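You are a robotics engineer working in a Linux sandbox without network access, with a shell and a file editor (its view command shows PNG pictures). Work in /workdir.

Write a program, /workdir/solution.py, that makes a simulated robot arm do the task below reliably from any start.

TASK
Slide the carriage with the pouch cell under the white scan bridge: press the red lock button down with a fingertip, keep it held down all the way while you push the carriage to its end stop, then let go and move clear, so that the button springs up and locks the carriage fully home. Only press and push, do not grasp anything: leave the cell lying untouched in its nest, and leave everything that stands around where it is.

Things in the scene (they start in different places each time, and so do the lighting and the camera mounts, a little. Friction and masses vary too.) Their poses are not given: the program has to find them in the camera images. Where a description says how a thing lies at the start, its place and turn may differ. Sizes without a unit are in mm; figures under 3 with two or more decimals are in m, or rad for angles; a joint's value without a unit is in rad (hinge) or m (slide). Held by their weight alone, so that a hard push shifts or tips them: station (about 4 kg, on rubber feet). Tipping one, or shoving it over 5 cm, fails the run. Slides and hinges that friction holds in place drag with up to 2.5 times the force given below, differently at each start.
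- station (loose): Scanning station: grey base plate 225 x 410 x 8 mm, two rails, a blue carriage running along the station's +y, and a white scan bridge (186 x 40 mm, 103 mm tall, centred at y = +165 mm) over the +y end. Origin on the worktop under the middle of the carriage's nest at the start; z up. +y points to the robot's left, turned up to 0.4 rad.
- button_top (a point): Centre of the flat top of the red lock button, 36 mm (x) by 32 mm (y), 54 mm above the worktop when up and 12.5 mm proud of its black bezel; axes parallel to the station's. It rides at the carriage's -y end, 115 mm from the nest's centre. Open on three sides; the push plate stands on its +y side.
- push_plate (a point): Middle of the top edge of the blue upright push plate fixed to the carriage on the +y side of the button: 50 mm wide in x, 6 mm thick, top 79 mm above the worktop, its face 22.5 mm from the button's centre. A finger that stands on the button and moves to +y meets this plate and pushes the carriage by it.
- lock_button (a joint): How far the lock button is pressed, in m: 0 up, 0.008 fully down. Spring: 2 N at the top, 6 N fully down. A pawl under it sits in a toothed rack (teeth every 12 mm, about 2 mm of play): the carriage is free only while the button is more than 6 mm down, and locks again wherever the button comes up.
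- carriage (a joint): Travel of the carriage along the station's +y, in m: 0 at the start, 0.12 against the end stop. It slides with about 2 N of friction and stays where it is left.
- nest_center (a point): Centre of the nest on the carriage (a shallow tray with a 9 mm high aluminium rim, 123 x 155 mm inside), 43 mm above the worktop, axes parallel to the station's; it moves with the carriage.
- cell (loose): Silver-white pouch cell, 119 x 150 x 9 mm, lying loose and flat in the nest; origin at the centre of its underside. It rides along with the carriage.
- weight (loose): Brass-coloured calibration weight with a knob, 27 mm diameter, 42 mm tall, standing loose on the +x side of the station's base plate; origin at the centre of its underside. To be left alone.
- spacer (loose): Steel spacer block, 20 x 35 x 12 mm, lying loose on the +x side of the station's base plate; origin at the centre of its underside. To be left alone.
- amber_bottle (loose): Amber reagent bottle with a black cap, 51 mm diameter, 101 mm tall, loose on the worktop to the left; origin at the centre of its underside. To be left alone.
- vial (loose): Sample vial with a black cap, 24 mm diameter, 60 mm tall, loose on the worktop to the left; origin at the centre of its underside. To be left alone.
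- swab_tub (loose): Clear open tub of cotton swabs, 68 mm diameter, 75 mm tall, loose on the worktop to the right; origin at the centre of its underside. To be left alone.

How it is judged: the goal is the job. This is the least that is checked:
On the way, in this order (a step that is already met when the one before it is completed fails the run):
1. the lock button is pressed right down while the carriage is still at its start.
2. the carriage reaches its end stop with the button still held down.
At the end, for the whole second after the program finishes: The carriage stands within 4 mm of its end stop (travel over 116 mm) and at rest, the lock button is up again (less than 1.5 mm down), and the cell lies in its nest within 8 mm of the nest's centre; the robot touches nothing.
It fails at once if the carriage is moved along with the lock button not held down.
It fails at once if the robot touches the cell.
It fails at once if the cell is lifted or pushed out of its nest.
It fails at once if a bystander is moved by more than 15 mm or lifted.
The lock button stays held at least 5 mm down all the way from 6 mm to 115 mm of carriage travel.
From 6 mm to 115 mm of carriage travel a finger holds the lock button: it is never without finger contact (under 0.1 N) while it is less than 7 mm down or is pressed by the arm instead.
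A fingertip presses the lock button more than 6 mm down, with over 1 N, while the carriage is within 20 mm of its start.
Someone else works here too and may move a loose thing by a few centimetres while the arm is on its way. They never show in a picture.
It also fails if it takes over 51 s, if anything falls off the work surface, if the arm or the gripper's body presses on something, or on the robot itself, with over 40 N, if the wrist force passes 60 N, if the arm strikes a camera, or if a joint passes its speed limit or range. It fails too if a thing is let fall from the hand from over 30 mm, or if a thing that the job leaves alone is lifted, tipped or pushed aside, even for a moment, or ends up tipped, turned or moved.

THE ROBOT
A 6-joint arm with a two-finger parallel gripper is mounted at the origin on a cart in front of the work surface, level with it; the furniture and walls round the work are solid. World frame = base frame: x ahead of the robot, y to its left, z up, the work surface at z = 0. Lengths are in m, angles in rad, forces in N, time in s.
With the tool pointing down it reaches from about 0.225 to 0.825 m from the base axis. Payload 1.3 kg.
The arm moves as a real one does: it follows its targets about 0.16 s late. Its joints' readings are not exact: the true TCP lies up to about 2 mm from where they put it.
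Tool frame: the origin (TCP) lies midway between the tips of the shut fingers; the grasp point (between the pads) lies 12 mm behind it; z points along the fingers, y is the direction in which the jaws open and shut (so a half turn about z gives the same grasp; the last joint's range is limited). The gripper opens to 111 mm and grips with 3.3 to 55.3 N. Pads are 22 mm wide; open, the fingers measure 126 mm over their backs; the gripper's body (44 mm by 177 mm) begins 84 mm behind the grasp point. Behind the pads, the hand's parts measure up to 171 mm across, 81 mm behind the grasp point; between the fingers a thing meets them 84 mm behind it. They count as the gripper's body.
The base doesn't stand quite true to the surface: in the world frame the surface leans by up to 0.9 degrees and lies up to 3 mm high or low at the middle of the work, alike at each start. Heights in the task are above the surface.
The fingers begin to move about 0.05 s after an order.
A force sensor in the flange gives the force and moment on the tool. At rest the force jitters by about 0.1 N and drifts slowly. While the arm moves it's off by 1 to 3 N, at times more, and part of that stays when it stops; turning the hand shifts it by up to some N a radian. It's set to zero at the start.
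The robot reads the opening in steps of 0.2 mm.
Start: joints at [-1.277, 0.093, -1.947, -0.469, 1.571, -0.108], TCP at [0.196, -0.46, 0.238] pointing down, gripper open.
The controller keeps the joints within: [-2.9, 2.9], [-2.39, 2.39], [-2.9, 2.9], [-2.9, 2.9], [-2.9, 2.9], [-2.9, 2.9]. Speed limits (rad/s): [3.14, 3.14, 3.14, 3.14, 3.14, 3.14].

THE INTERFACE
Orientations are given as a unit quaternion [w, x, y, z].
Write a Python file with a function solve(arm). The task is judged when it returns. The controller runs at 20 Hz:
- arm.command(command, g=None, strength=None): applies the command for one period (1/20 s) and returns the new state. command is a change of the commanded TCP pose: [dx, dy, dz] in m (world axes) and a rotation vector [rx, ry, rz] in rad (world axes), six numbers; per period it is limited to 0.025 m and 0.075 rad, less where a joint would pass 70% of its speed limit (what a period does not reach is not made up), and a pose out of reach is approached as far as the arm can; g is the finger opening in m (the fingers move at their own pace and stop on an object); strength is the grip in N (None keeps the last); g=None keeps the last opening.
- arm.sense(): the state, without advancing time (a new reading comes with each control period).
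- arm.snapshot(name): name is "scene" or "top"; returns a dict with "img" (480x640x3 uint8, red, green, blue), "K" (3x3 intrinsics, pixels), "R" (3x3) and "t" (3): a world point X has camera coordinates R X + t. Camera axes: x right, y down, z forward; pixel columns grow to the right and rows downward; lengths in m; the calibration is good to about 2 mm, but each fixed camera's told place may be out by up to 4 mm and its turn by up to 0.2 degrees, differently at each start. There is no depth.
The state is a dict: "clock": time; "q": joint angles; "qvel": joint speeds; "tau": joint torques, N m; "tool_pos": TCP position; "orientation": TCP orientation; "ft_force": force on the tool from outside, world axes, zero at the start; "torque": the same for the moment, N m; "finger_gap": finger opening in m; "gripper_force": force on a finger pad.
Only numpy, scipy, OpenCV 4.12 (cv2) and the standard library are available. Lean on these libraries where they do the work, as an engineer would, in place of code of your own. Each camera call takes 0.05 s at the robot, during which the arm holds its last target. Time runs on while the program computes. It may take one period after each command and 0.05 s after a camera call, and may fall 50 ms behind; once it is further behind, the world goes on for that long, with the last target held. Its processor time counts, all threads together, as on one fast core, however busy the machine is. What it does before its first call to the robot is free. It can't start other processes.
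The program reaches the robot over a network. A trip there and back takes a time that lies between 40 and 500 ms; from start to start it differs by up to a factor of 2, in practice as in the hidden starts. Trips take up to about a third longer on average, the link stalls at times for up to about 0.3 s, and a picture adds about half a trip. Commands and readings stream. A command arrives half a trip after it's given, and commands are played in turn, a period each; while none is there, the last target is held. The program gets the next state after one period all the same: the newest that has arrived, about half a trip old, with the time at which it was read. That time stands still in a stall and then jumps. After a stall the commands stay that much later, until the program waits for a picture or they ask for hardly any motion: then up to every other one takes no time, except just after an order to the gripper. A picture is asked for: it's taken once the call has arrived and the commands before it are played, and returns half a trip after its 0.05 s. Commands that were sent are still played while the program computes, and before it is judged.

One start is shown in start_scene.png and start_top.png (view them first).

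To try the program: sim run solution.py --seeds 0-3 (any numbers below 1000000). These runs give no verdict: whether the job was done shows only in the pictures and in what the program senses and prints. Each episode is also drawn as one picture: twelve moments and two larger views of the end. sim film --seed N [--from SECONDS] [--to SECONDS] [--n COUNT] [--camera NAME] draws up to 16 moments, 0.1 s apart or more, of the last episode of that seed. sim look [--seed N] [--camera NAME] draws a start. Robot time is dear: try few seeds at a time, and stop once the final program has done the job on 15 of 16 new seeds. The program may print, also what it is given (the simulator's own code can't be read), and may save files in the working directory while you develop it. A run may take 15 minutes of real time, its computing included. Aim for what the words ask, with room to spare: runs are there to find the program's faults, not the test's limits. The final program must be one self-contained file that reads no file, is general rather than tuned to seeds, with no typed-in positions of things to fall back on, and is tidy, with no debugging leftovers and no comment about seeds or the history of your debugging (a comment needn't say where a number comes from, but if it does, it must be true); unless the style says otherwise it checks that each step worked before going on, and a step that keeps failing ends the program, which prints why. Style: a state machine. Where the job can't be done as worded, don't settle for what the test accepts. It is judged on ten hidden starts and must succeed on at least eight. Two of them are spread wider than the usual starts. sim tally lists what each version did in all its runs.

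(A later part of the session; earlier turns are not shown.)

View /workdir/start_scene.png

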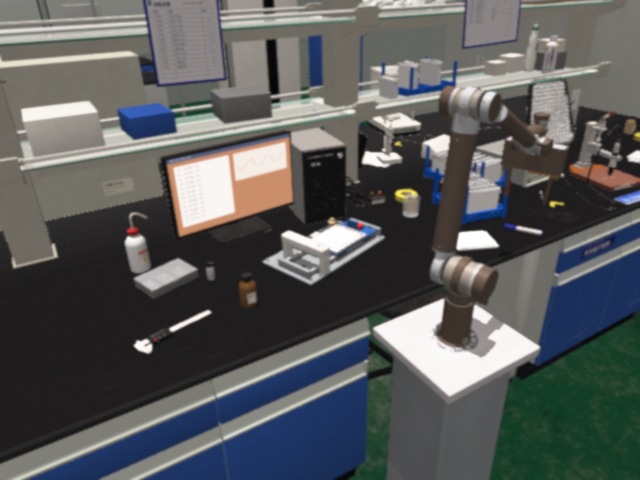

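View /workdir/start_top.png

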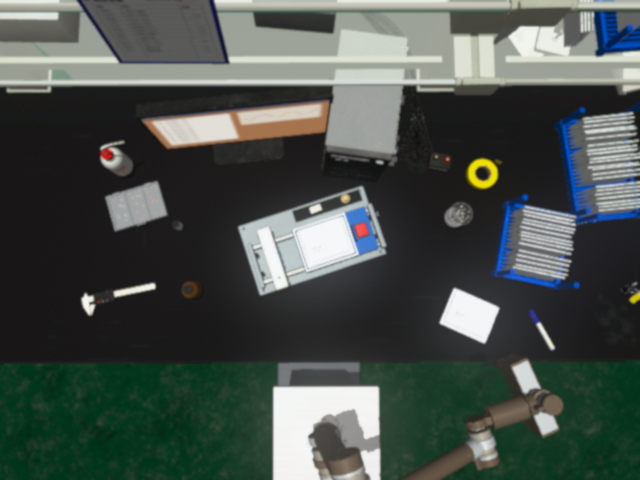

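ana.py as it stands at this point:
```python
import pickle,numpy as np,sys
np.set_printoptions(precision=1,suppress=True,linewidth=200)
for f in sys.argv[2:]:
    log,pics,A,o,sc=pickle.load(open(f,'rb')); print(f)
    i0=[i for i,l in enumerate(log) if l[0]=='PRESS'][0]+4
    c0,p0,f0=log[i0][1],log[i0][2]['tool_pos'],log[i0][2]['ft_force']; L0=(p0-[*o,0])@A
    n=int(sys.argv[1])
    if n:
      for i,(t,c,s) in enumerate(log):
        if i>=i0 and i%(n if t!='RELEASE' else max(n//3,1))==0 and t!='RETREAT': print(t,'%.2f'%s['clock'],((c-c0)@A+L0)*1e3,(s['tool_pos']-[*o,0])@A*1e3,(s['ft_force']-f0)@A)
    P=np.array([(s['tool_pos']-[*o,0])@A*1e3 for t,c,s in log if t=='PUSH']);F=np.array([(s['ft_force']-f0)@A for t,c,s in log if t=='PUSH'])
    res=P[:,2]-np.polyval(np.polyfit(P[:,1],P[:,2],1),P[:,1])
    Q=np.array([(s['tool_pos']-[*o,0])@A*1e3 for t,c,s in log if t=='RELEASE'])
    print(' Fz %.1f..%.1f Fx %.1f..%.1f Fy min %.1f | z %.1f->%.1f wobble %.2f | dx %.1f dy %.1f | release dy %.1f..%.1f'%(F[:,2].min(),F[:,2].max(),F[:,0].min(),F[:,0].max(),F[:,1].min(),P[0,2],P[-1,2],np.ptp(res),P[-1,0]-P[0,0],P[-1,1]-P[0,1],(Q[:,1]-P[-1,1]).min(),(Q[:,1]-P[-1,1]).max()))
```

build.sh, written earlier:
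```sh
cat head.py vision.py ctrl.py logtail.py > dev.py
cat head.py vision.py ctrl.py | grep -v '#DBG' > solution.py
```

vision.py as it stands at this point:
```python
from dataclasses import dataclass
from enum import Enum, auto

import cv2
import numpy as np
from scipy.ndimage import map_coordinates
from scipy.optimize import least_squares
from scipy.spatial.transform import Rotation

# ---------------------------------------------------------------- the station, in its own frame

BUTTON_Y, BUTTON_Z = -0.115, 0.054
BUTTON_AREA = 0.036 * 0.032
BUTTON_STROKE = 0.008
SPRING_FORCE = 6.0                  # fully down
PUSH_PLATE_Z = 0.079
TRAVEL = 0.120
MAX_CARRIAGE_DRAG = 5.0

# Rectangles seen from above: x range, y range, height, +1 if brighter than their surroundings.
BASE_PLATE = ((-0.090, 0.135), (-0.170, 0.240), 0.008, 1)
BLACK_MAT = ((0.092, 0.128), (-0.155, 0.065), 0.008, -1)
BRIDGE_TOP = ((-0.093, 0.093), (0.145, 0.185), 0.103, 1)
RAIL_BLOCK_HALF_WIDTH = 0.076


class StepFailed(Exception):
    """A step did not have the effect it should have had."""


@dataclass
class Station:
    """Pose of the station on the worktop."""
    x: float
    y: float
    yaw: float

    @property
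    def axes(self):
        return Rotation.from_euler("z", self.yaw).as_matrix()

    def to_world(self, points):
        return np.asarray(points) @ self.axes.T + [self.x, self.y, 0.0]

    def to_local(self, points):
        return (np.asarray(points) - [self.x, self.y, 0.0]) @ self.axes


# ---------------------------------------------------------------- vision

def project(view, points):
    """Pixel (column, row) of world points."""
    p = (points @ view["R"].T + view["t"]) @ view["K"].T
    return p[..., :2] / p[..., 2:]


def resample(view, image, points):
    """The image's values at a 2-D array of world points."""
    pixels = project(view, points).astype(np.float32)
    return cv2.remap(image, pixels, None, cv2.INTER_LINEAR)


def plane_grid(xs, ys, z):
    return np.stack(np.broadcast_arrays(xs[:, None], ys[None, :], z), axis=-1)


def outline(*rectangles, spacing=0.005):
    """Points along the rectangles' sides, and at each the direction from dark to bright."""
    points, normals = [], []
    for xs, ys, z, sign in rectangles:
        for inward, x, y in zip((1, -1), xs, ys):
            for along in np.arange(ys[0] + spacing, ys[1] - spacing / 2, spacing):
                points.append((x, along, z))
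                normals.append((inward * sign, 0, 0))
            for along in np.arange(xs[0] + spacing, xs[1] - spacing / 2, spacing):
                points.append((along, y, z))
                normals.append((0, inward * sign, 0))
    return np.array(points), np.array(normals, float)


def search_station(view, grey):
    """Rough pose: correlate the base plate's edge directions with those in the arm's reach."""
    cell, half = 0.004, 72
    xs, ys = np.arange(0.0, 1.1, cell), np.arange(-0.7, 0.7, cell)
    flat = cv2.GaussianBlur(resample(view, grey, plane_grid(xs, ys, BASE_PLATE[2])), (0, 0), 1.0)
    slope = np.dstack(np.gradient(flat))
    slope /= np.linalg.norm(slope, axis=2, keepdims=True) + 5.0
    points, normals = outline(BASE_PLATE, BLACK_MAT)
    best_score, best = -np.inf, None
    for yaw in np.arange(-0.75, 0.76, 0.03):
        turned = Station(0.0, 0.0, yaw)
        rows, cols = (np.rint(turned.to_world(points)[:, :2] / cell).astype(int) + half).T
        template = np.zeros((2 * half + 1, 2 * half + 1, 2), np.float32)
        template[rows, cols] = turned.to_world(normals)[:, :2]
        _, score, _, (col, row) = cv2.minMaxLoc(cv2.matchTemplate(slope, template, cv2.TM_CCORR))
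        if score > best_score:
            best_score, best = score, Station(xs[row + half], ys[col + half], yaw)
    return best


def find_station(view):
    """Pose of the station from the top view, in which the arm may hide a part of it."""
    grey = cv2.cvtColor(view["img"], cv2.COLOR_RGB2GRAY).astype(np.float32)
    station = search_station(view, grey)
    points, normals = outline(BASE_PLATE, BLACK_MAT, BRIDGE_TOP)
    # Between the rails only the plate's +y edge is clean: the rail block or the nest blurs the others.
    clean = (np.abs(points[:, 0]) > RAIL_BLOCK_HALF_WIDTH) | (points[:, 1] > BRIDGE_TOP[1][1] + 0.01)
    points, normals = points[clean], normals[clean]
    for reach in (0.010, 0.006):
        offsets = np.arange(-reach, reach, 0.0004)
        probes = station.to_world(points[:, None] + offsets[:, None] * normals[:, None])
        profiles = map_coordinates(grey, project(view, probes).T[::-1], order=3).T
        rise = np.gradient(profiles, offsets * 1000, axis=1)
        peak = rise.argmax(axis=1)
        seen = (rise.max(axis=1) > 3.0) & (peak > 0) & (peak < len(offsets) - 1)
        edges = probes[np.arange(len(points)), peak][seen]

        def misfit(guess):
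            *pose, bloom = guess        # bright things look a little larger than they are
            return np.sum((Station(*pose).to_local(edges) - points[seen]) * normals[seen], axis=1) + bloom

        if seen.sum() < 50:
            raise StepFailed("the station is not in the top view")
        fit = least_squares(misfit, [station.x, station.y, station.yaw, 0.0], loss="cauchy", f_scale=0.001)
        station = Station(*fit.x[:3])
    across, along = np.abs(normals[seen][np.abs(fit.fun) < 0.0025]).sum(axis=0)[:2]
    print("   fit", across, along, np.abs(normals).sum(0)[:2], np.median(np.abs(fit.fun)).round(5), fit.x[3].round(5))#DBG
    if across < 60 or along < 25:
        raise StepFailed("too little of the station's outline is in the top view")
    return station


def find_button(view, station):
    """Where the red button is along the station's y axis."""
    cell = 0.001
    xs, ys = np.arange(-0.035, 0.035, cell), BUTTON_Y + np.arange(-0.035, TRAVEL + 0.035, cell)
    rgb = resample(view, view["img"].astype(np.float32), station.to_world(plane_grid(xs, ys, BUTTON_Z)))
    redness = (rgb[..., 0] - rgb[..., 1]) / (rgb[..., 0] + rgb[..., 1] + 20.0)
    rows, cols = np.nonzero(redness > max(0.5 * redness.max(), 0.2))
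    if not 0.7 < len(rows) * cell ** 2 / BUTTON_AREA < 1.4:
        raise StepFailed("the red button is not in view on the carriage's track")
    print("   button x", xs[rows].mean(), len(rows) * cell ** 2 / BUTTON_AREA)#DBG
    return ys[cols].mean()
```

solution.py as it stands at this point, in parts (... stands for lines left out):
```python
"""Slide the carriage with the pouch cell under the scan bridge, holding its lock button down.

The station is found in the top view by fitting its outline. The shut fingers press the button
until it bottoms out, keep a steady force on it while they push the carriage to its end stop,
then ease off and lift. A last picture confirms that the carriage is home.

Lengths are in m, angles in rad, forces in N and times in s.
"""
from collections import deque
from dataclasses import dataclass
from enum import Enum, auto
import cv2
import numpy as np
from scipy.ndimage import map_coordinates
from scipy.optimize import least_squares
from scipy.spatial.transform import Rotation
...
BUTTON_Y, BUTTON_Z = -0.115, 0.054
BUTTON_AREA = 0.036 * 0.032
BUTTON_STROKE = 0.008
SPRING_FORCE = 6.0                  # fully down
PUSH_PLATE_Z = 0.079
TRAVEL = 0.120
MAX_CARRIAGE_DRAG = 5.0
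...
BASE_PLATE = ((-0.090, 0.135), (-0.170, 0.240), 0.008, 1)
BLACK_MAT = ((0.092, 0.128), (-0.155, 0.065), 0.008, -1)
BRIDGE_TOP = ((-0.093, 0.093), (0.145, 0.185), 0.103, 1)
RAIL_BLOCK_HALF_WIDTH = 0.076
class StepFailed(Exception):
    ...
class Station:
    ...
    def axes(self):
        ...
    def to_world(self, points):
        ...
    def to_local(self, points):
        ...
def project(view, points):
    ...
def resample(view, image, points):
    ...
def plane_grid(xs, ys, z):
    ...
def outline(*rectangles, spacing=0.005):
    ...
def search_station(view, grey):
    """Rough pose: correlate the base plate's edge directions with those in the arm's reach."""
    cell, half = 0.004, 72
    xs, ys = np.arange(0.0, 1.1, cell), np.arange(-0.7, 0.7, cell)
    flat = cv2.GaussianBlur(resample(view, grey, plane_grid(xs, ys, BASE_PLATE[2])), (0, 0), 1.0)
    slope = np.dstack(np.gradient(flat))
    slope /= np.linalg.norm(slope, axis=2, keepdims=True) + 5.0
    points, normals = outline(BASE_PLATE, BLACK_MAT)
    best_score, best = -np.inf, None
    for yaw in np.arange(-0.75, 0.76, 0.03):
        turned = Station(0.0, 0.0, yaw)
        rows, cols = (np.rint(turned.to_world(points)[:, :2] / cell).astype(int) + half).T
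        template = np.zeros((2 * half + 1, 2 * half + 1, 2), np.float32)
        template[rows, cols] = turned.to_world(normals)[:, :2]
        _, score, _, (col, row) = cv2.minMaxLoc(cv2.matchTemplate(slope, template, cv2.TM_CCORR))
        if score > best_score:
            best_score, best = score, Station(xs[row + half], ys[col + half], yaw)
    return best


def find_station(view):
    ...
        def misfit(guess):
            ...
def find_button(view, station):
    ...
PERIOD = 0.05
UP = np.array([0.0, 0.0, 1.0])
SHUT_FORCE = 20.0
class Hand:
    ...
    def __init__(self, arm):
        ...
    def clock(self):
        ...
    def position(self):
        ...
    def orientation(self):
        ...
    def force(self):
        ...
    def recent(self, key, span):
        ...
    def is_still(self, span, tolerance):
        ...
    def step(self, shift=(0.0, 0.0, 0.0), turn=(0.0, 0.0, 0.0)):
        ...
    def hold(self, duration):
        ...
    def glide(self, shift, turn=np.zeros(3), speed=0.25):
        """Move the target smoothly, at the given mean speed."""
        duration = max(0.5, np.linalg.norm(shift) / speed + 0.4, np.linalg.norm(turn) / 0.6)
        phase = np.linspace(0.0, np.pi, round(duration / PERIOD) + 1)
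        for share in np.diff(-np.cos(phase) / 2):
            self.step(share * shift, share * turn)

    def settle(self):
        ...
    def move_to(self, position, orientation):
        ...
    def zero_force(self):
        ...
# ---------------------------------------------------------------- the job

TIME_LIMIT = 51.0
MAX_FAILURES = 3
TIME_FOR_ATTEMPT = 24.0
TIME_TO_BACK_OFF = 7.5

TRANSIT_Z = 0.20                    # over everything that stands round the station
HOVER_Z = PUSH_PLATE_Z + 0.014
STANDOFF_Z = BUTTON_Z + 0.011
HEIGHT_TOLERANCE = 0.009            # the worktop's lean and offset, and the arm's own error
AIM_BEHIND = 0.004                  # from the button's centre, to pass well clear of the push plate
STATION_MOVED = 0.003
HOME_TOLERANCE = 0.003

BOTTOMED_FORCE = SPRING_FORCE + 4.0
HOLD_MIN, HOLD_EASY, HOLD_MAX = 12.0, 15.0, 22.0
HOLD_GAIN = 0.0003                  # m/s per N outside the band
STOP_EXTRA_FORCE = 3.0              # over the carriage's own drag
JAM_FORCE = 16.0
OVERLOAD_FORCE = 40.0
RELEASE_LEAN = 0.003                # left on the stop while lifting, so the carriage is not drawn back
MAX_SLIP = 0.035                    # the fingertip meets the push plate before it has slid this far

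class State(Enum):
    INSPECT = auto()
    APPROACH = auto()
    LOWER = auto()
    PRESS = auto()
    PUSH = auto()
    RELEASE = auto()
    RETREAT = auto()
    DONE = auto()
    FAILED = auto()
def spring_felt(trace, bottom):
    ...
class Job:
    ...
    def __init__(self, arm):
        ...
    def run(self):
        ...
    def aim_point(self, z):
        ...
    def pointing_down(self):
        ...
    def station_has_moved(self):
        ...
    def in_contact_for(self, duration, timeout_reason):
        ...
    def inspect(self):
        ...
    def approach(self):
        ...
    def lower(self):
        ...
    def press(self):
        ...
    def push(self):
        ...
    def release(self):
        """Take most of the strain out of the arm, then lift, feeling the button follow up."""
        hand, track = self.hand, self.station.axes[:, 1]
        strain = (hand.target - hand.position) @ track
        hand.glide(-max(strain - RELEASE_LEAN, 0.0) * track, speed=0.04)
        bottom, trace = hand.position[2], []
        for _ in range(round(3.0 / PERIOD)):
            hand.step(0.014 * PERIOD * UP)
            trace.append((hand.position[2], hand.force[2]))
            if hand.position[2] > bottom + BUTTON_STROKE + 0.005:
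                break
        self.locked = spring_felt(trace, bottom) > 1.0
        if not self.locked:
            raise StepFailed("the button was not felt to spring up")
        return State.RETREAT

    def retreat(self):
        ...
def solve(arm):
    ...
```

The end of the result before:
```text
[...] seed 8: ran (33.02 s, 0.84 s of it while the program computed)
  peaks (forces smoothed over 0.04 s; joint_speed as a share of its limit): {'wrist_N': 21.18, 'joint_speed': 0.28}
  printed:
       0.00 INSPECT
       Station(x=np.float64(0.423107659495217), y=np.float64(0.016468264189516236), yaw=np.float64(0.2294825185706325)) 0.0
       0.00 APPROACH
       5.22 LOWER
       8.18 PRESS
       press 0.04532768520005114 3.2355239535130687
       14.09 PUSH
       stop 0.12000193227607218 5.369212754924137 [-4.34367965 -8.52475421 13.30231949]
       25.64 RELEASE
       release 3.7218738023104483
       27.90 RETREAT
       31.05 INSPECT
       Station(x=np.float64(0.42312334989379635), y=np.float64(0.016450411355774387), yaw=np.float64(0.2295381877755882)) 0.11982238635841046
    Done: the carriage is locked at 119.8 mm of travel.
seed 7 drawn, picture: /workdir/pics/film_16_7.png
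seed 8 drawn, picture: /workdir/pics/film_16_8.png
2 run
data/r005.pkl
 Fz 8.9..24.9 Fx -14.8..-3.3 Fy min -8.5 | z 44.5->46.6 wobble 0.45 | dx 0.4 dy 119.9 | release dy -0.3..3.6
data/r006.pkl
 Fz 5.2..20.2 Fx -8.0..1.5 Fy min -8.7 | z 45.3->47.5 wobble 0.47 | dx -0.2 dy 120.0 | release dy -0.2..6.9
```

```bash
cd /workdir; python3 ana.py 4 data/r006.pkl | grep PUSH | head -32; sim film --seed 8 --from 13 --to 29 --n 6 --camera scene
```

```text
PUSH 14.24 [  -0.2 -116.5   44.1] [  -0.  -119.1   45.3] [-6.8  4.2 13.2]
PUSH 14.45 [  -0.2 -112.9   44.1] [  -0.1 -119.1   45.4] [-4.2  2.3 11.3]
PUSH 14.65 [  -0.2 -110.3   44. ] [  -0.2 -119.1   45.6] [-1.  -0.2  7.7]
PUSH 14.84 [  -0.2 -109.9   43.8] [  -0.3 -119.    45.6] [ 0.5 -1.   6. ]
PUSH 15.05 [  -0.2 -109.9   43.4] [  -0.3 -119.    45.7] [ 1.3 -1.1  5.7]
PUSH 15.24 [  -0.2 -109.9   43. ] [  -0.3 -119.    45.7] [ 1.1 -1.3  5.3]
PUSH 15.45 [  -0.2 -109.9   42.6] [  -0.3 -119.    45.7] [ 0.9 -0.9  5.4]
PUSH 15.65 [  -0.2 -109.9   42.2] [  -0.3 -119.    45.6] [ 0.7 -0.7  6.6]
PUSH 15.84 [  -0.2 -109.9   41.9] [  -0.2 -119.1   45.6] [-1.2  0.1  8.9]
PUSH 16.05 [  -0.2 -108.4   41.7] [  -0.2 -119.1   45.5] [-1.8  0.6 10.6]
PUSH 16.25 [  -0.2 -106.1   41.6] [  -0.2 -119.    45.6] [-1.2 -0.9  9.9]
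PUSH 16.45 [  -0.2 -104.5   41.4] [  -0.3 -119.    45.7] [ 0.  -3.   7.9]
PUSH 16.64 [  -0.2 -104.1   41.1] [  -0.3 -118.9   45.7] [ 1.  -4.1  6.5]
PUSH 16.84 [  -0.2 -104.1   40.8] [  -0.4 -118.8   45.8] [ 1.2 -4.7  6.2]
PUSH 17.05 [  -0.2 -104.1   40.4] [  -0.3 -118.8   45.7] [ 0.5 -4.4  8. ]
PUSH 17.24 [  -0.2 -103.3   40.2] [  -0.3 -118.8   45.6] [-0.8 -3.7 10.3]
PUSH 17.45 [  -0.2 -101.1   40.1] [  -0.3 -118.8   45.7] [-0.9 -4.1 10.3]
PUSH 17.65 [ -0.2 -99.1  40. ] [  -0.3 -118.    45.7] [-1.3 -4.8 11. ]
PUSH 17.85 [ -0.2 -96.6  39.9] [  -0.3 -116.7   45.7] [-2.1 -5.  11.5]
PUSH 18.05 [ -0.2 -93.4  39.8] [  -0.2 -115.2   45.7] [-2.9 -5.  12.9]
PUSH 18.25 [ -0.2 -89.8  39.8] [  -0.2 -113.3   45.7] [-4.5 -5.4 14.5]
PUSH 18.45 [ -0.2 -86.2  39.8] [  -0.2 -111.    45.7] [-5.9 -5.4 18.2]
PUSH 18.65 [ -0.2 -82.6  40.1] [  -0.1 -108.    45.7] [-6.6 -5.5 19.7]
PUSH 18.84 [ -0.2 -79.   40.3] [  -0.1 -104.5   45.7] [-7.2 -5.  19.7]
PUSH 19.04 [ -0.2 -75.4  40.6] [  -0.1 -100.8   45.8] [-7.3 -5.6 19.5]
PUSH 19.25 [ -0.2 -71.8  40.8] [ -0.1 -96.8  45.9] [-7.2 -4.9 19. ]
PUSH 19.44 [ -0.2 -68.2  41.1] [ -0.1 -93.2  45.9] [-7.1 -4.9 19.5]
PUSH 19.65 [ -0.2 -64.6  41.3] [ -0.1 -89.3  46. ] [-7.4 -4.7 19.2]
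PUSH 19.85 [ -0.2 -61.   41.5] [ -0.1 -85.5  46. ] [-7.  -4.9 18.5]
PUSH 20.04 [ -0.2 -57.4  41.7] [ -0.1 -82.   46.1] [-7.4 -4.8 18.3]
PUSH 20.24 [ -0.2 -53.8  41.9] [ -0.1 -78.2  46.2] [-7.  -5.5 17.9]
PUSH 20.45 [ -0.2 -50.2  42.1] [ -0.1 -74.4  46.2] [-7.9 -5.3 17.9]
picture: /workdir/pics/part_0_8.png
```

```bash
cd /workdir; sed -i 's/# over everything that stands round the station/# well over the bridge and the loose things/; s/Move the target smoothly, at the given mean speed./Move the target smoothly, at no more than the given mean speed./' ctrl.py
sed -i "s/Rough pose: correlate the base plate's edge directions with those in the arm's reach./Rough pose: correlate the base plate's edges with the edges seen on the worktop./" vision.py
sed -i 's/until it bottoms out, keep a steady force on it while they push/until it bottoms out, keep it pressed by force control while they push/' head.py
sh build.sh; grep -c DBG solution.py; sim run solution.py --seeds 100-107
```

View /workdir/pics/part_0_8.png

```text
0
seed 100: ran (30.24 s, 0.9 s of it while the program computed)
  peaks (forces smoothed over 0.04 s; joint_speed as a share of its limit): {'wrist_N': 24.8, 'joint_speed': 0.41}
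  printed:
    Done: the carriage is locked at 120.0 mm of travel.
seed 101: ran (36.28 s, 2.57 s of it while the program computed)
  peaks (forces smoothed over 0.04 s; joint_speed as a share of its limit): {'wrist_N': 2.43, 'joint_speed': 0.28}
  printed:
    APPROACH failed: the station does not stay in one place
    APPROACH failed: the station does not stay in one place
    APPROACH failed: the station does not stay in one place
    Giving up: too many steps have failed.
seed 102: ran (31.58 s, 0.87 s of it while the program computed)
  peaks (forces smoothed over 0.04 s; joint_speed as a share of its limit): {'wrist_N': 30.77, 'joint_speed': 0.33}
  printed:
    Done: the carriage is locked at 119.9 mm of travel.
seed 103: ran (35.38 s, 0.91 s of it while the program computed)
  peaks (forces smoothed over 0.04 s; joint_speed as a share of its limit): {'wrist_N': 28.35, 'joint_speed': 0.25}
  printed:
    Done: the carriage is locked at 118.3 mm of travel.
seed 104: ran (31.07 s, 0.83 s of it while the program computed)
  peaks (forces smoothed over 0.04 s; joint_speed as a share of its limit): {'wrist_N': 27.71, 'joint_speed': 0.39}
  printed:
    Done: the carriage is locked at 119.2 mm of travel.
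seed 105: ran (31.57 s, 0.89 s of it while the program computed)
  peaks (forces smoothed over 0.04 s; joint_speed as a share of its limit): {'wrist_N': 31.59, 'joint_speed': 0.31}
  printed:
    Done: the carriage is locked at 119.6 mm of travel.
seed 106: ran (34.01 s, 0.89 s of it while the program computed)
  peaks (forces smoothed over 0.04 s; joint_speed as a share of its limit): {'wrist_N': 19.9, 'joint_speed': 0.32}
  printed:
    Done: the carriage is locked at 119.8 mm of travel.
seed 107: ran (32.98 s, 0.9 s of it while the program computed)
  peaks (forces smoothed over 0.04 s; joint_speed as a share of its limit): {'wrist_N': 22.63, 'joint_speed': 0.27}
  printed:
    Done: the carriage is locked at 119.1 mm of travel.
seed 100 drawn, picture: /workdir/pics/film_24_100.png
seed 101 drawn, picture: /workdir/pics/film_24_101.png
seed 102 drawn, picture: /workdir/pics/film_24_102.png
seed 103 drawn, picture: /workdir/pics/film_24_103.png
seed 104 drawn, picture: /workdir/pics/film_24_104.png
seed 105 drawn, picture: /workdir/pics/film_24_105.png
seed 106 drawn, picture: /workdir/pics/film_24_106.png
seed 107 drawn, picture: /workdir/pics/film_24_107.png
8 run
```

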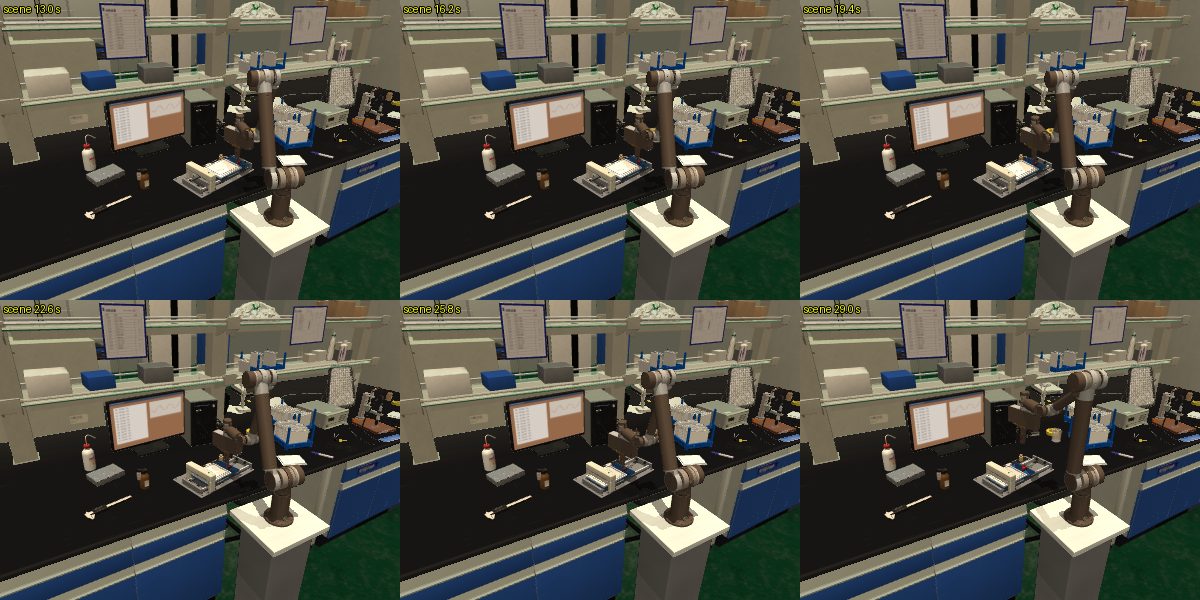

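```bash
cd /workdir; mv data/r*.pkl old; sim run dev.py --seeds 101; sim run dev.py --seeds 103; ls data
```

View /workdir/pics/film_24_101.png

```text
seed 101: ran (36.48 s, 2.57 s of it while the program computed)
  peaks (forces smoothed over 0.04 s; joint_speed as a share of its limit): {'wrist_N': 2.43, 'joint_speed': 0.28}
  printed:
       0.00 INSPECT
       fit 251.0 75.0 [262.  81.] 0.00055 0.00094
       button x -0.0005288239815526236 1.1293402777777777
       Station(x=np.float64(0.5683598750013242), y=np.float64(-0.051007120140233946), yaw=np.float64(0.07224846262038469)) 0.0
       0.00 APPROACH
       fit 216.0 28.0 [262.  81.] 0.00053 0.00106
       fit 230.0 64.0 [262.  81.] 0.00058 0.00101
       fit 215.0 28.0 [262.  81.] 0.00053 0.00102
    APPROACH failed: the station does not stay in one place
       9.22 RETREAT
       12.78 INSPECT
       fit 250.0 73.0 [262.  81.] 0.00054 0.00095
       button x -0.00038955823293170005 1.0807291666666667
       Station(x=np.float64(0.5683693398369266), y=np.float64(-0.0509889215492167), yaw=np.float64(0.07209938326678084)) 0.0005113440695912047
       12.78 APPROACH
       fit 214.0 28.0 [262.  81.] 0.00055 0.00099
       fit 231.0 58.0 [262.  81.] 0.00058 0.00099
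       fit 214.0 28.0 [262.  81.] 0.00054 0.00103
    APPROACH failed: the station does not stay in one place
       20.21 RETREAT
       23.77 INSPECT
       fit 250.0 73.0 [262.  81.] 0.00055 0.00095
       button x -0.00037831325301202113 1.0807291666666667
       Station(x=np.float64(0.568349804216042), y=np.float64(-0.05100287651537177), yaw=np.float64(0.07199276565684849)) 0.00052339226236231
       23.77 APPROACH
       fit 212.0 28.0 [262.  81.] 0.00057 0.00102
       fit 231.0 58.0 [262.  81.] 0.0006 0.00099
       fit 215.0 28.0 [262.  81.] 0.00054 0.00104
    APPROACH failed: the station does not stay in one place
       31.23 RETREAT
    Giving up: too many steps have failed.
seed 101 drawn, picture: /workdir/pics/film_25_101.png
1 run
seed 103: ran (35.64 s, 0.88 s of it while the program computed)
  peaks (forces smoothed over 0.04 s; joint_speed as a share of its limit): {'wrist_N': 28.35, 'joint_speed': 0.25}
  printed:
       0.00 INSPECT
       fit 251.0 75.0 [262.  81.] 0.00041 0.00077
       button x 8.661417322863414e-06 1.1024305555555554
       Station(x=np.float64(0.4536596626967158), y=np.float64(-0.08002127176461081), yaw=np.float64(0.28737251790526225)) 0.0
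       0.00 APPROACH
       fit 216.0 65.0 [262.  81.] 0.00039 0.00087
       5.20 LOWER
       fit 213.0 68.0 [262.  81.] 0.00049 0.00094
       8.27 PRESS
       press 0.04383443065718524 3.381428534568367
       14.65 PUSH
       stop 0.12018480181480147 5.2285244007571725 [-2.67621481 -8.41850238 12.2672687 ]
       27.29 RELEASE
       release 4.235695537791723
       30.00 RETREAT
       33.45 INSPECT
       fit 240.0 73.0 [262.  81.] 0.00039 0.0008
       button x 2.8125000000027433e-05 1.111111111111111
       Station(x=np.float64(0.4536522363009023), y=np.float64(-0.08011073900584331), yaw=np.float64(0.28728452137462906)) 0.11826918061023632
    Done: the carriage is locked at 118.3 mm of travel.
seed 103 drawn, picture: /workdir/pics/film_26_103.png
1 run
exp.pkl
g0_67765654.pkl
g1_69086997.pkl
g2_71591540.pkl
g3_68811906.pkl
r005.pkl
r006.pkl
```

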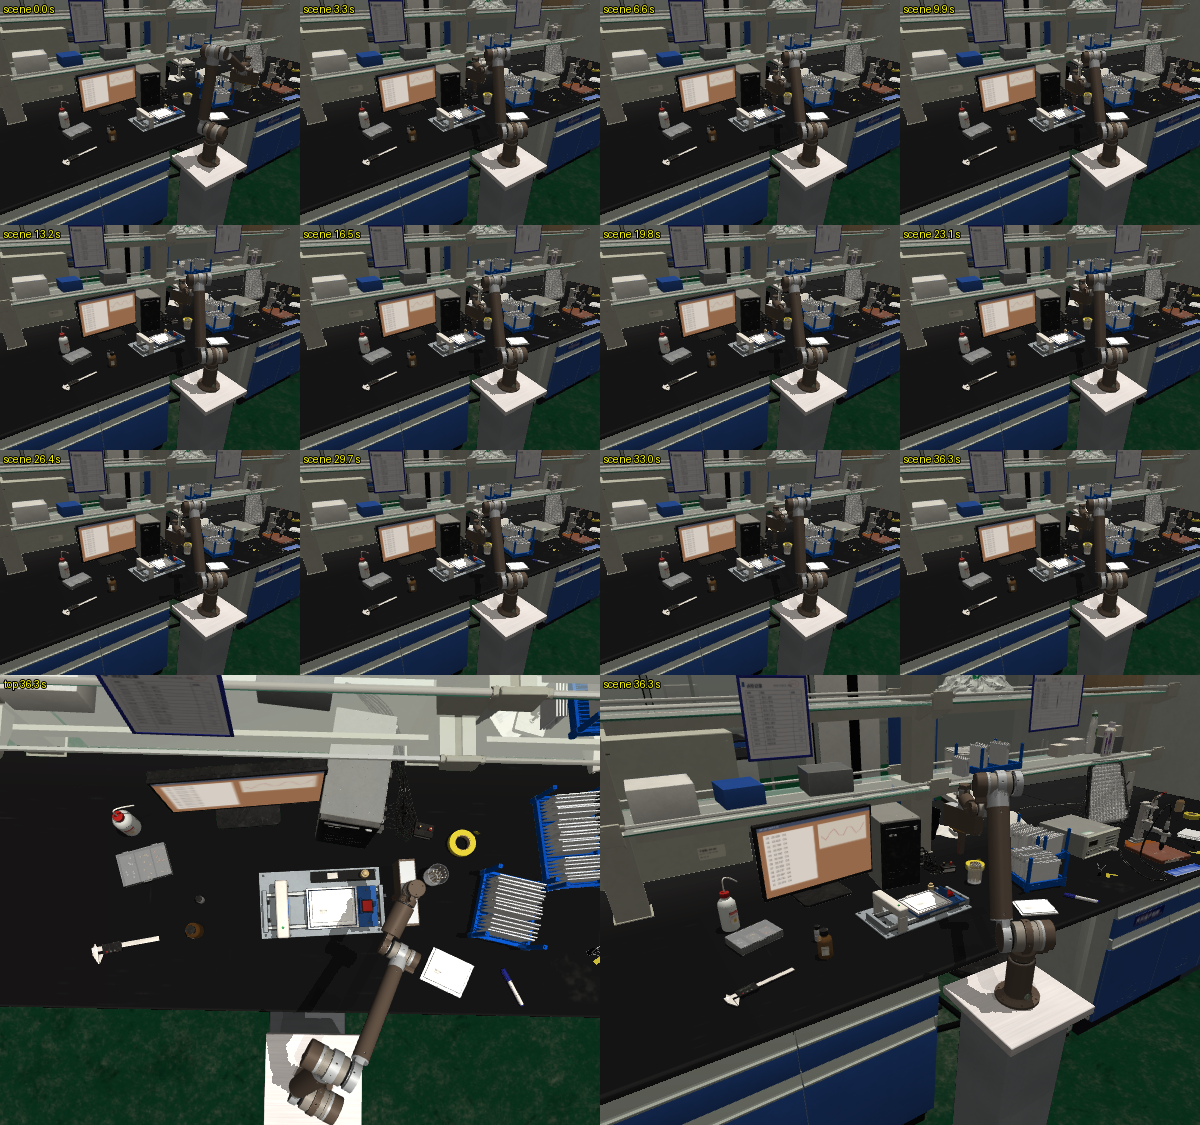

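```bash
cd /workdir; cat > tv3.py <<'E'
import pickle
from vision import *
pics=pickle.load(open('data/r005.pkl','rb'))[1]; out=[]
s0=find_station(pics[0])
for v in pics[:4]:
    g=cv2.cvtColor(v["img"], cv2.COLOR_RGB2GRAY).astype(np.float32); c=search_station(v,g); s=find_station(v)
    print(s0.to_local([c.x,c.y,0])*1e3,c.yaw,s0.to_local([s.x,s.y,0])*1e3)
    im=cv2.resize(v['img'][150:330,240:480,::-1],None,fx=4,fy=4,interpolation=cv2.INTER_CUBIC)
    for p in project(v,s.to_world(outline(BASE_PLATE,BLACK_MAT,BRIDGE_TOP)[0])): cv2.circle(im,tuple(((p-[240,150]+.5)*4).astype(int).tolist()),1,(0,0,255),-1)
    out.append(im)
cv2.imwrite('a.png',np.vstack([np.hstack(out[:2]),np.hstack(out[2:])]))
E
python3 tv3.py; python3 ana.py 6 data/r006.pkl | grep -v PRESS
```

View /workdir/a.png

```text
   fit 251.0 75.0 [262.  81.] 0.00055 0.00094
   fit 251.0 75.0 [262.  81.] 0.00055 0.00094
[-0.71935032 -4.95387671  0.        ] 0.09000000000000075 [0. 0. 0.]
   fit 216.0 28.0 [262.  81.] 0.00053 0.00106
[ -1.29683532 -12.93300643   0.        ] 0.09000000000000075 [ 8.80822450e-03 -1.26668596e+01  0.00000000e+00]
   fit 230.0 64.0 [262.  81.] 0.00058 0.00101
[-0.14186532  3.02525301  0.        ] 0.06000000000000072 [-0.02068053 -0.05427799  0.        ]
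   fit 215.0 28.0 [262.  81.] 0.00053 0.00102
[ -1.29683532 -12.93300643   0.        ] 0.09000000000000075 [ 9.68059007e-03 -1.25143876e+01  0.00000000e+00]
data/r006.pkl
PUSH 14.75 [  -0.  -117.    42.3] [   0.1 -118.8   43.8] [-6.6  6.1 13.1]
PUSH 15.04 [  -0.  -111.6   42.3] [   0.1 -118.8   43.9] [-4.7  4.1 12. ]
PUSH 15.34 [  -0.  -107.6   42.2] [  -0.  -118.7   44.1] [-0.2 -0.9  8. ]
PUSH 15.65 [  -0.  -106.7   41.8] [  -0.2 -118.6   44.1] [ 3.  -3.2  6.8]
PUSH 15.95 [  -0.  -106.7   41.3] [  -0.3 -118.5   44.2] [ 3.4 -3.7  6.4]
PUSH 16.25 [  -0.  -106.7   40.8] [  -0.3 -118.5   44.2] [ 3.3 -3.4  6.2]
PUSH 16.54 [  -0.  -106.7   40.3] [  -0.3 -118.5   44.2] [ 3.4 -3.7  6.2]
PUSH 16.84 [  -0.  -106.7   39.7] [  -0.3 -118.5   44.2] [ 3.5 -3.7  6. ]
PUSH 17.15 [  -0.  -106.7   39.2] [  -0.3 -118.5   44.2] [ 3.2 -3.7  5.8]
PUSH 17.45 [  -0.  -106.7   38.6] [  -0.4 -118.5   44.2] [ 3.4 -3.8  5.5]
PUSH 17.75 [  -0.  -106.7   38. ] [  -0.4 -118.5   44.2] [ 3.2 -3.7  5.5]
PUSH 18.04 [  -0.  -106.4   37.6] [  -0.3 -118.6   44.1] [ 1.7 -2.   9.4]
PUSH 18.35 [  -0.  -103.5   37.3] [  -0.2 -118.6   44.1] [ 1.2 -1.8 10.2]
PUSH 18.65 [   0.  -100.5   37.1] [  -0.3 -118.5   44.2] [ 1.6 -4.1  8.2]
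PUSH 18.94 [  0.  -99.7  36.8] [  -0.3 -117.6   44.3] [ 1.1 -5.1  8.4]
PUSH 19.25 [  0.  -97.8  36.5] [  -0.2 -117.    44.2] [ 1.  -4.9  9.7]
PUSH 19.55 [  0.  -94.7  36.3] [  -0.2 -116.1   44.2] [-0.  -5.  11.4]
PUSH 19.85 [  0.  -89.7  36.3] [  -0.1 -115.1   44.2] [-0.9 -5.2 13.3]
PUSH 20.14 [  0.  -84.3  36.3] [  -0.1 -112.5   44.2] [-2.6 -5.5 13.9]
PUSH 20.45 [  0.  -78.9  36.3] [  -0.1 -107.2   44.3] [-2.3 -6.  14.6]
PUSH 20.75 [  0.  -73.5  36.3] [  -0.1 -102.    44.3] [-2.8 -5.3 14.9]
PUSH 21.05 [  0.  -68.1  36.3] [ -0.1 -96.9  44.4] [-3.6 -5.4 15.6]
PUSH 21.34 [  0.  -62.7  36.3] [ -0.1 -91.8  44.5] [-3.6 -5.7 15.6]
PUSH 21.64 [  0.  -57.3  36.4] [ -0.1 -86.6  44.5] [-4.4 -6.  16.2]
PUSH 21.95 [  0.1 -51.9  36.4] [ -0.1 -81.2  44.6] [-5.1 -5.4 16.6]
PUSH 22.25 [  0.1 -46.5  36.6] [ -0.1 -75.8  44.7] [-5.6 -5.1 17.1]
PUSH 22.55 [  0.1 -41.1  36.8] [ -0.1 -70.4  44.8] [-4.8 -5.8 17.4]
PUSH 22.84 [  0.1 -35.7  37. ] [ -0.1 -65.   44.8] [-5.3 -5.3 17.2]
PUSH 23.14 [  0.1 -30.3  37.2] [ -0.1 -59.4  44.9] [-4.9 -5.3 17.2]
PUSH 23.45 [  0.1 -24.9  37.5] [ -0.1 -53.6  45. ] [-5.5 -5.7 17.9]
PUSH 23.74 [  0.1 -19.5  37.7] [ -0.1 -48.2  45.1] [-5.2 -5.2 18. ]
PUSH 24.04 [  0.1 -14.1  38. ] [ -0.1 -42.5  45.1] [-5.8 -5.4 18.6]
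PUSH 24.35 [ 0.1 -8.7 38.3] [ -0.1 -36.7  45.2] [-5.4 -5.4 18. ]
PUSH 24.65 [ 0.1 -3.3 38.6] [ -0.1 -31.   45.3] [-5.4 -5.8 18.1]
PUSH 24.94 [ 0.1  2.1 38.9] [ -0.1 -25.4  45.4] [-5.1 -5.3 18.9]
PUSH 25.24 [ 0.1  7.5 39.2] [ -0.1 -19.8  45.4] [-5.8 -5.2 18.8]
PUSH 25.55 [ 0.1 12.5 39.5] [ -0.1 -14.1  45.5] [-5.  -5.2 18.3]
PUSH 25.84 [ 0.1 16.  39.8] [-0.1 -9.  45.6] [-5.6 -5.1 17.9]
PUSH 26.14 [ 0.1 18.3 40.1] [-0.1 -5.2 45.7] [-5.6 -4.7 17.7]
PUSH 26.44 [ 0.1 20.4 40.3] [-0.1 -2.5 45.7] [-5.2 -5.1 17.4]
PUSH 26.75 [ 0.1 22.5 40.5] [-0.1 -0.1 45.8] [-5.5 -5.2 17. ]
PUSH 27.05 [ 0.1 24.6 40.7] [-0.1  1.3 45.9] [-4.  -6.6 14.5]
RELEASE 27.35 [ 0.1 26.2 40.7] [-0.2  1.4 46. ] [-2.2 -9.  11.3]
RELEASE 27.44 [ 0.1 25.  40.7] [-0.2  1.4 46.1] [-2.3 -9.5 10.8]
RELEASE 27.55 [ 0.1 22.8 40.7] [-0.2  1.5 46.1] [ -2.5 -10.   10.1]
RELEASE 27.65 [ 0.1 19.8 40.7] [-0.1  2.  46. ] [-2.4 -9.5  9.9]
RELEASE 27.75 [ 0.1 16.3 40.7] [-0.1  2.  46.1] [-2.7 -9.7 10.4]
RELEASE 27.85 [ 0.1 12.7 40.7] [-0.   2.  46.1] [-2.3 -9.6 10.1]
RELEASE 27.95 [ 0.1  9.4 40.7] [-0.   1.9 46. ] [-2.2 -7.9 10.6]
RELEASE 28.04 [ 0.1  6.7 40.7] [-0.   1.8 45.9] [-2.7 -5.4 12.9]
RELEASE 28.14 [ 0.1  5.  40.7] [ 0.   1.7 45.7] [-4.5 -1.5 16.5]
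RELEASE 28.25 [ 0.1  4.4 40.7] [ 0.1  1.6 45.5] [-6.9  2.2 22.4]
RELEASE 28.35 [ 0.1  4.4 42.1] [ 0.1  1.5 45.3] [-8.4  4.3 26.1]
RELEASE 28.45 [ 0.1  4.4 43.5] [ 0.1  1.2 45.3] [-9.9  4.9 26.1]
RELEASE 28.55 [ 0.1  4.4 44.9] [ 0.1  0.7 45.3] [-9.4  4.9 25.9]
RELEASE 28.65 [ 0.1  4.4 46.3] [ 0.1  0.4 45.3] [-9.4  4.7 26.4]
RELEASE 28.75 [ 0.1  4.4 47.7] [ 0.1  0.4 45.4] [-7.1  3.1 23.4]
RELEASE 28.85 [ 0.1  4.4 49.1] [ 0.   0.4 45.6] [-3.6  1.2 16.9]
RELEASE 28.95 [ 0.1  4.4 50.5] [-0.1  0.5 45.7] [-0.6 -0.6 10.8]
RELEASE 29.05 [ 0.1  4.4 51.9] [-0.2  0.5 45.9] [ 2.6 -2.1  5.1]
RELEASE 29.15 [ 0.1  4.4 53.3] [-0.2  0.5 46.8] [ 3.1 -1.8  5. ]
RELEASE 29.25 [ 0.1  4.4 54.7] [-0.5  0.6 48.3] [ 3.2 -2.3  4.6]
RELEASE 29.35 [ 0.1  4.4 56.1] [-1.5  1.3 49.5] [ 2.6 -1.7  2.8]
RELEASE 29.44 [ 0.1  4.4 57.5] [-2.2  1.9 50.7] [ 2.3 -1.2  2.6]
RELEASE 29.55 [ 0.1  4.4 58.9] [-2.9  2.5 52.1] [ 2.1 -1.   2.1]
RELEASE 29.65 [ 0.1  4.4 60.3] [-3.1  2.7 53.6] [ 0.9 -1.5  1.1]
RELEASE 29.74 [ 0.1  4.4 61.7] [-3.2  5.  54. ] [ 0.5 -0.6  0.1]
RELEASE 29.84 [ 0.1  4.4 63.1] [-3.3  5.2 55.2] [-0.6 -0.9 -0.9]
RELEASE 29.95 [ 0.1  4.4 64.5] [-2.   5.2 57.7] [-0.6 -0.8 -1.1]
 Fz 5.4..19.1 Fx -6.7..3.7 Fy min -8.7 | z 43.8->46.0 wobble 0.54 | dx -0.3 dy 120.2 | release dy -1.0..3.9
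```

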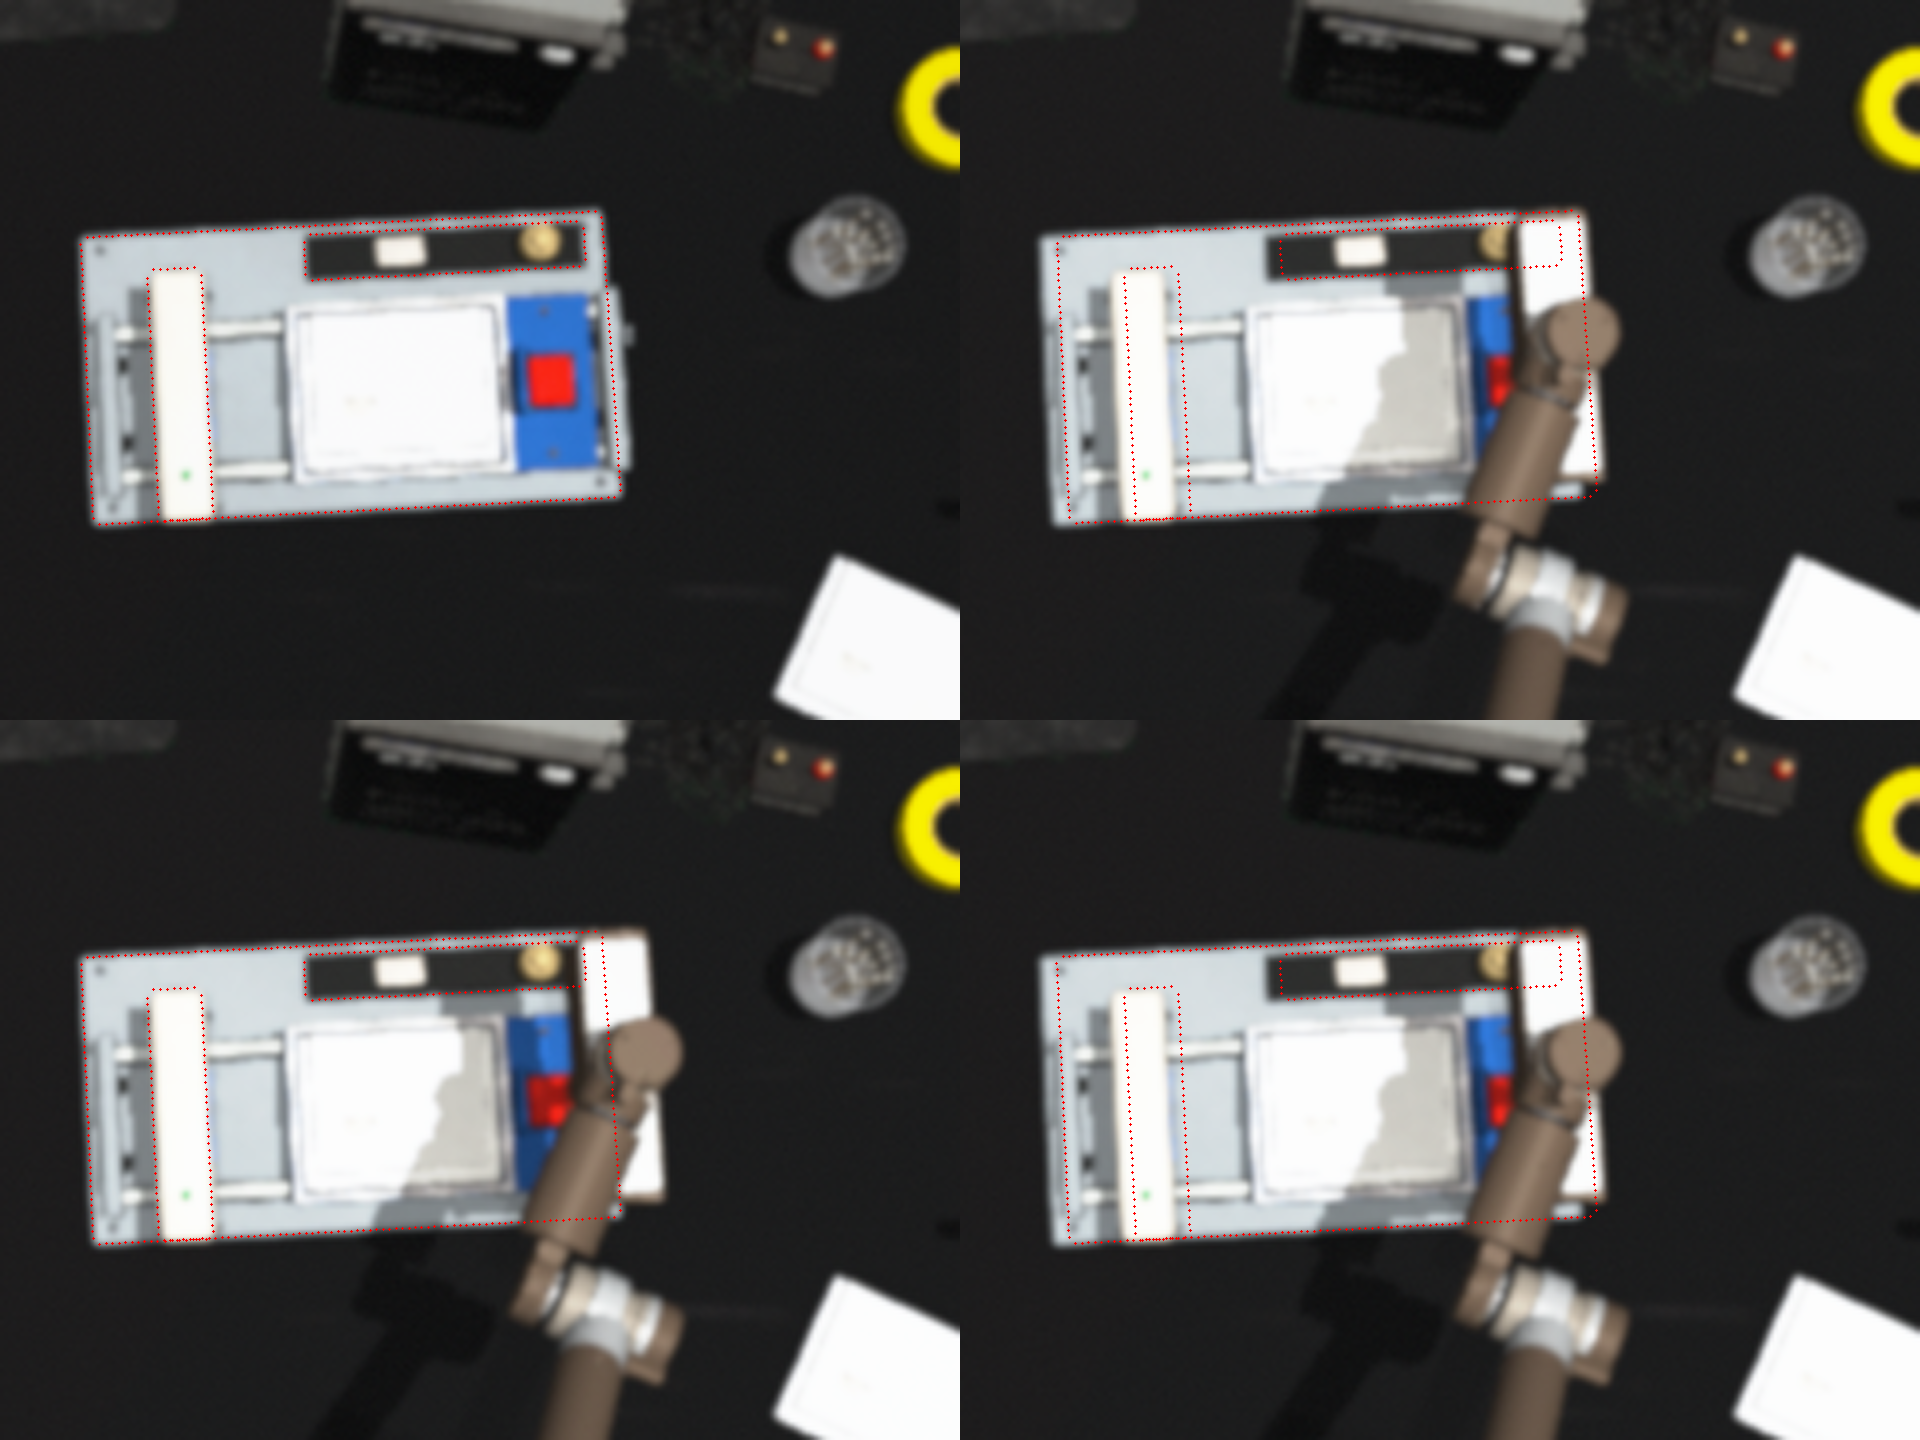

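```bash
cd /workdir; python3 - <<'E'
s=open('vision.py').read()
def rep(a,b):
    global s
    assert a in s,a
    s=s.replace(a,b)
rep('''    """Points along the rectangles' sides, and at each the direction from dark to bright."""
''','''    """Points along the rectangles' sides, and at each the direction from dark to bright.

    The button's end of the station is left out: there the white top of the hand looks like an edge.
    """
''')
rep('''    return np.array(points), np.array(normals, float)
''','''    points, normals = np.array(points), np.array(normals, float)
    keep = points[:, 1] > BUTTON_Y
    return points[keep], normals[keep]
''')
rep("the rail block or the nest blurs the others","the nest passes under the bridge's edges")
rep("RAIL_BLOCK_HALF_WIDTH = 0.076\n","CARRIAGE_HALF_WIDTH = 0.076         # with a margin\n"); rep("> RAIL_BLOCK_HALF_WIDTH","> CARRIAGE_HALF_WIDTH")
rep("    # Between the rails only the plate's +y edge is clean: the nest passes under the bridge's edges.\n","    # The middle of the bridge is left out, since the white nest passes under it.\n")
rep("across < 60 or along < 25","across < 80 or along < 35")
open('vision.py','w').write(s)
s=open('ctrl.py').read()
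rep('''        strain = (hand.target - hand.position) @ track
        hand.glide(-max(strain - RELEASE_LEAN, 0.0) * track, speed=0.04)
        bottom, trace = hand.position[2], []
''','''        bottom, trace = hand.position[2], []
        hand.glide(hand.position + RELEASE_LEAN * track - hand.target, speed=0.04)
''')
rep("HOLD_GAIN = 0.0003","HOLD_GAIN = 0.0004")
open('ctrl.py','w').write(s)
E
sh build.sh
python3 - <<'E'
import pickle,glob,numpy as np,cv2,subprocess,re
from solution import *
files=glob.glob('data/r*.pkl')+glob.glob('old/r*.pkl')
rng=np.random.default_rng(0); worst=0; n=0; bad=0; ws=0
for f in files:
    pics=pickle.load(open(f,'rb'))[1]; S=[find_station(v) for v in pics]
    B=np.array([s.to_world([0,-.115,0]) for s in S]); print(f,len(S),'spread mm %.2f'%(1e3*np.ptp(B,axis=0).max()),'btn %.1f'%(1e3*find_button(pics[0],S[0])+115))
    a,b=pics[0]['img'],pics[1]['img']; m=cv2.morphologyEx((np.abs(a.astype(int)-b).max(2)>25).astype(np.uint8),cv2.MORPH_CLOSE,np.ones((9,9)))>0
    for k in range(12):
        s=S[0]; t=Station(s.x+rng.uniform(-.04,.04),s.y+rng.uniform(-.04,.04),s.yaw+rng.uniform(-.15,.15))
        P=np.array([[0,-.15,.008],[.1,.2,.008],[-.1,.2,.008]]); M=cv2.getAffineTransform(*[project(pics[0],q.to_world(P)).astype(np.float32) for q in(s,t)])
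        im=cv2.warpAffine(a,M,(640,480),flags=cv2.INTER_CUBIC); im[m]=b[m]; im=(im*rng.uniform(.5,1)).astype(np.uint8); n+=1
        try: e=np.linalg.norm(find_station({**pics[0],'img':im}).to_world([0,-.115,0])-t.to_world([0,-.115,0])); ws=max(ws,e); bad+=e>.003
        except StepFailed as w: bad+=1; print(w)
print('synthetic',n,'bad',bad,'worst mm',ws*1e3)
E
```

```text
data/r006.pkl 4 spread mm 0.22 btn 0.5
data/r005.pkl 12 spread mm 0.20 btn -0.2
old/r006.pkl 4 spread mm 0.05 btn -0.4
old/r008.pkl 4 spread mm 0.13 btn 0.5
old/r007.pkl 6 spread mm 0.06 btn -0.5
old/r005.pkl 4 spread mm 0.09 btn -0.1
synthetic 72 bad 0 worst mm 0.48797757654179374
```

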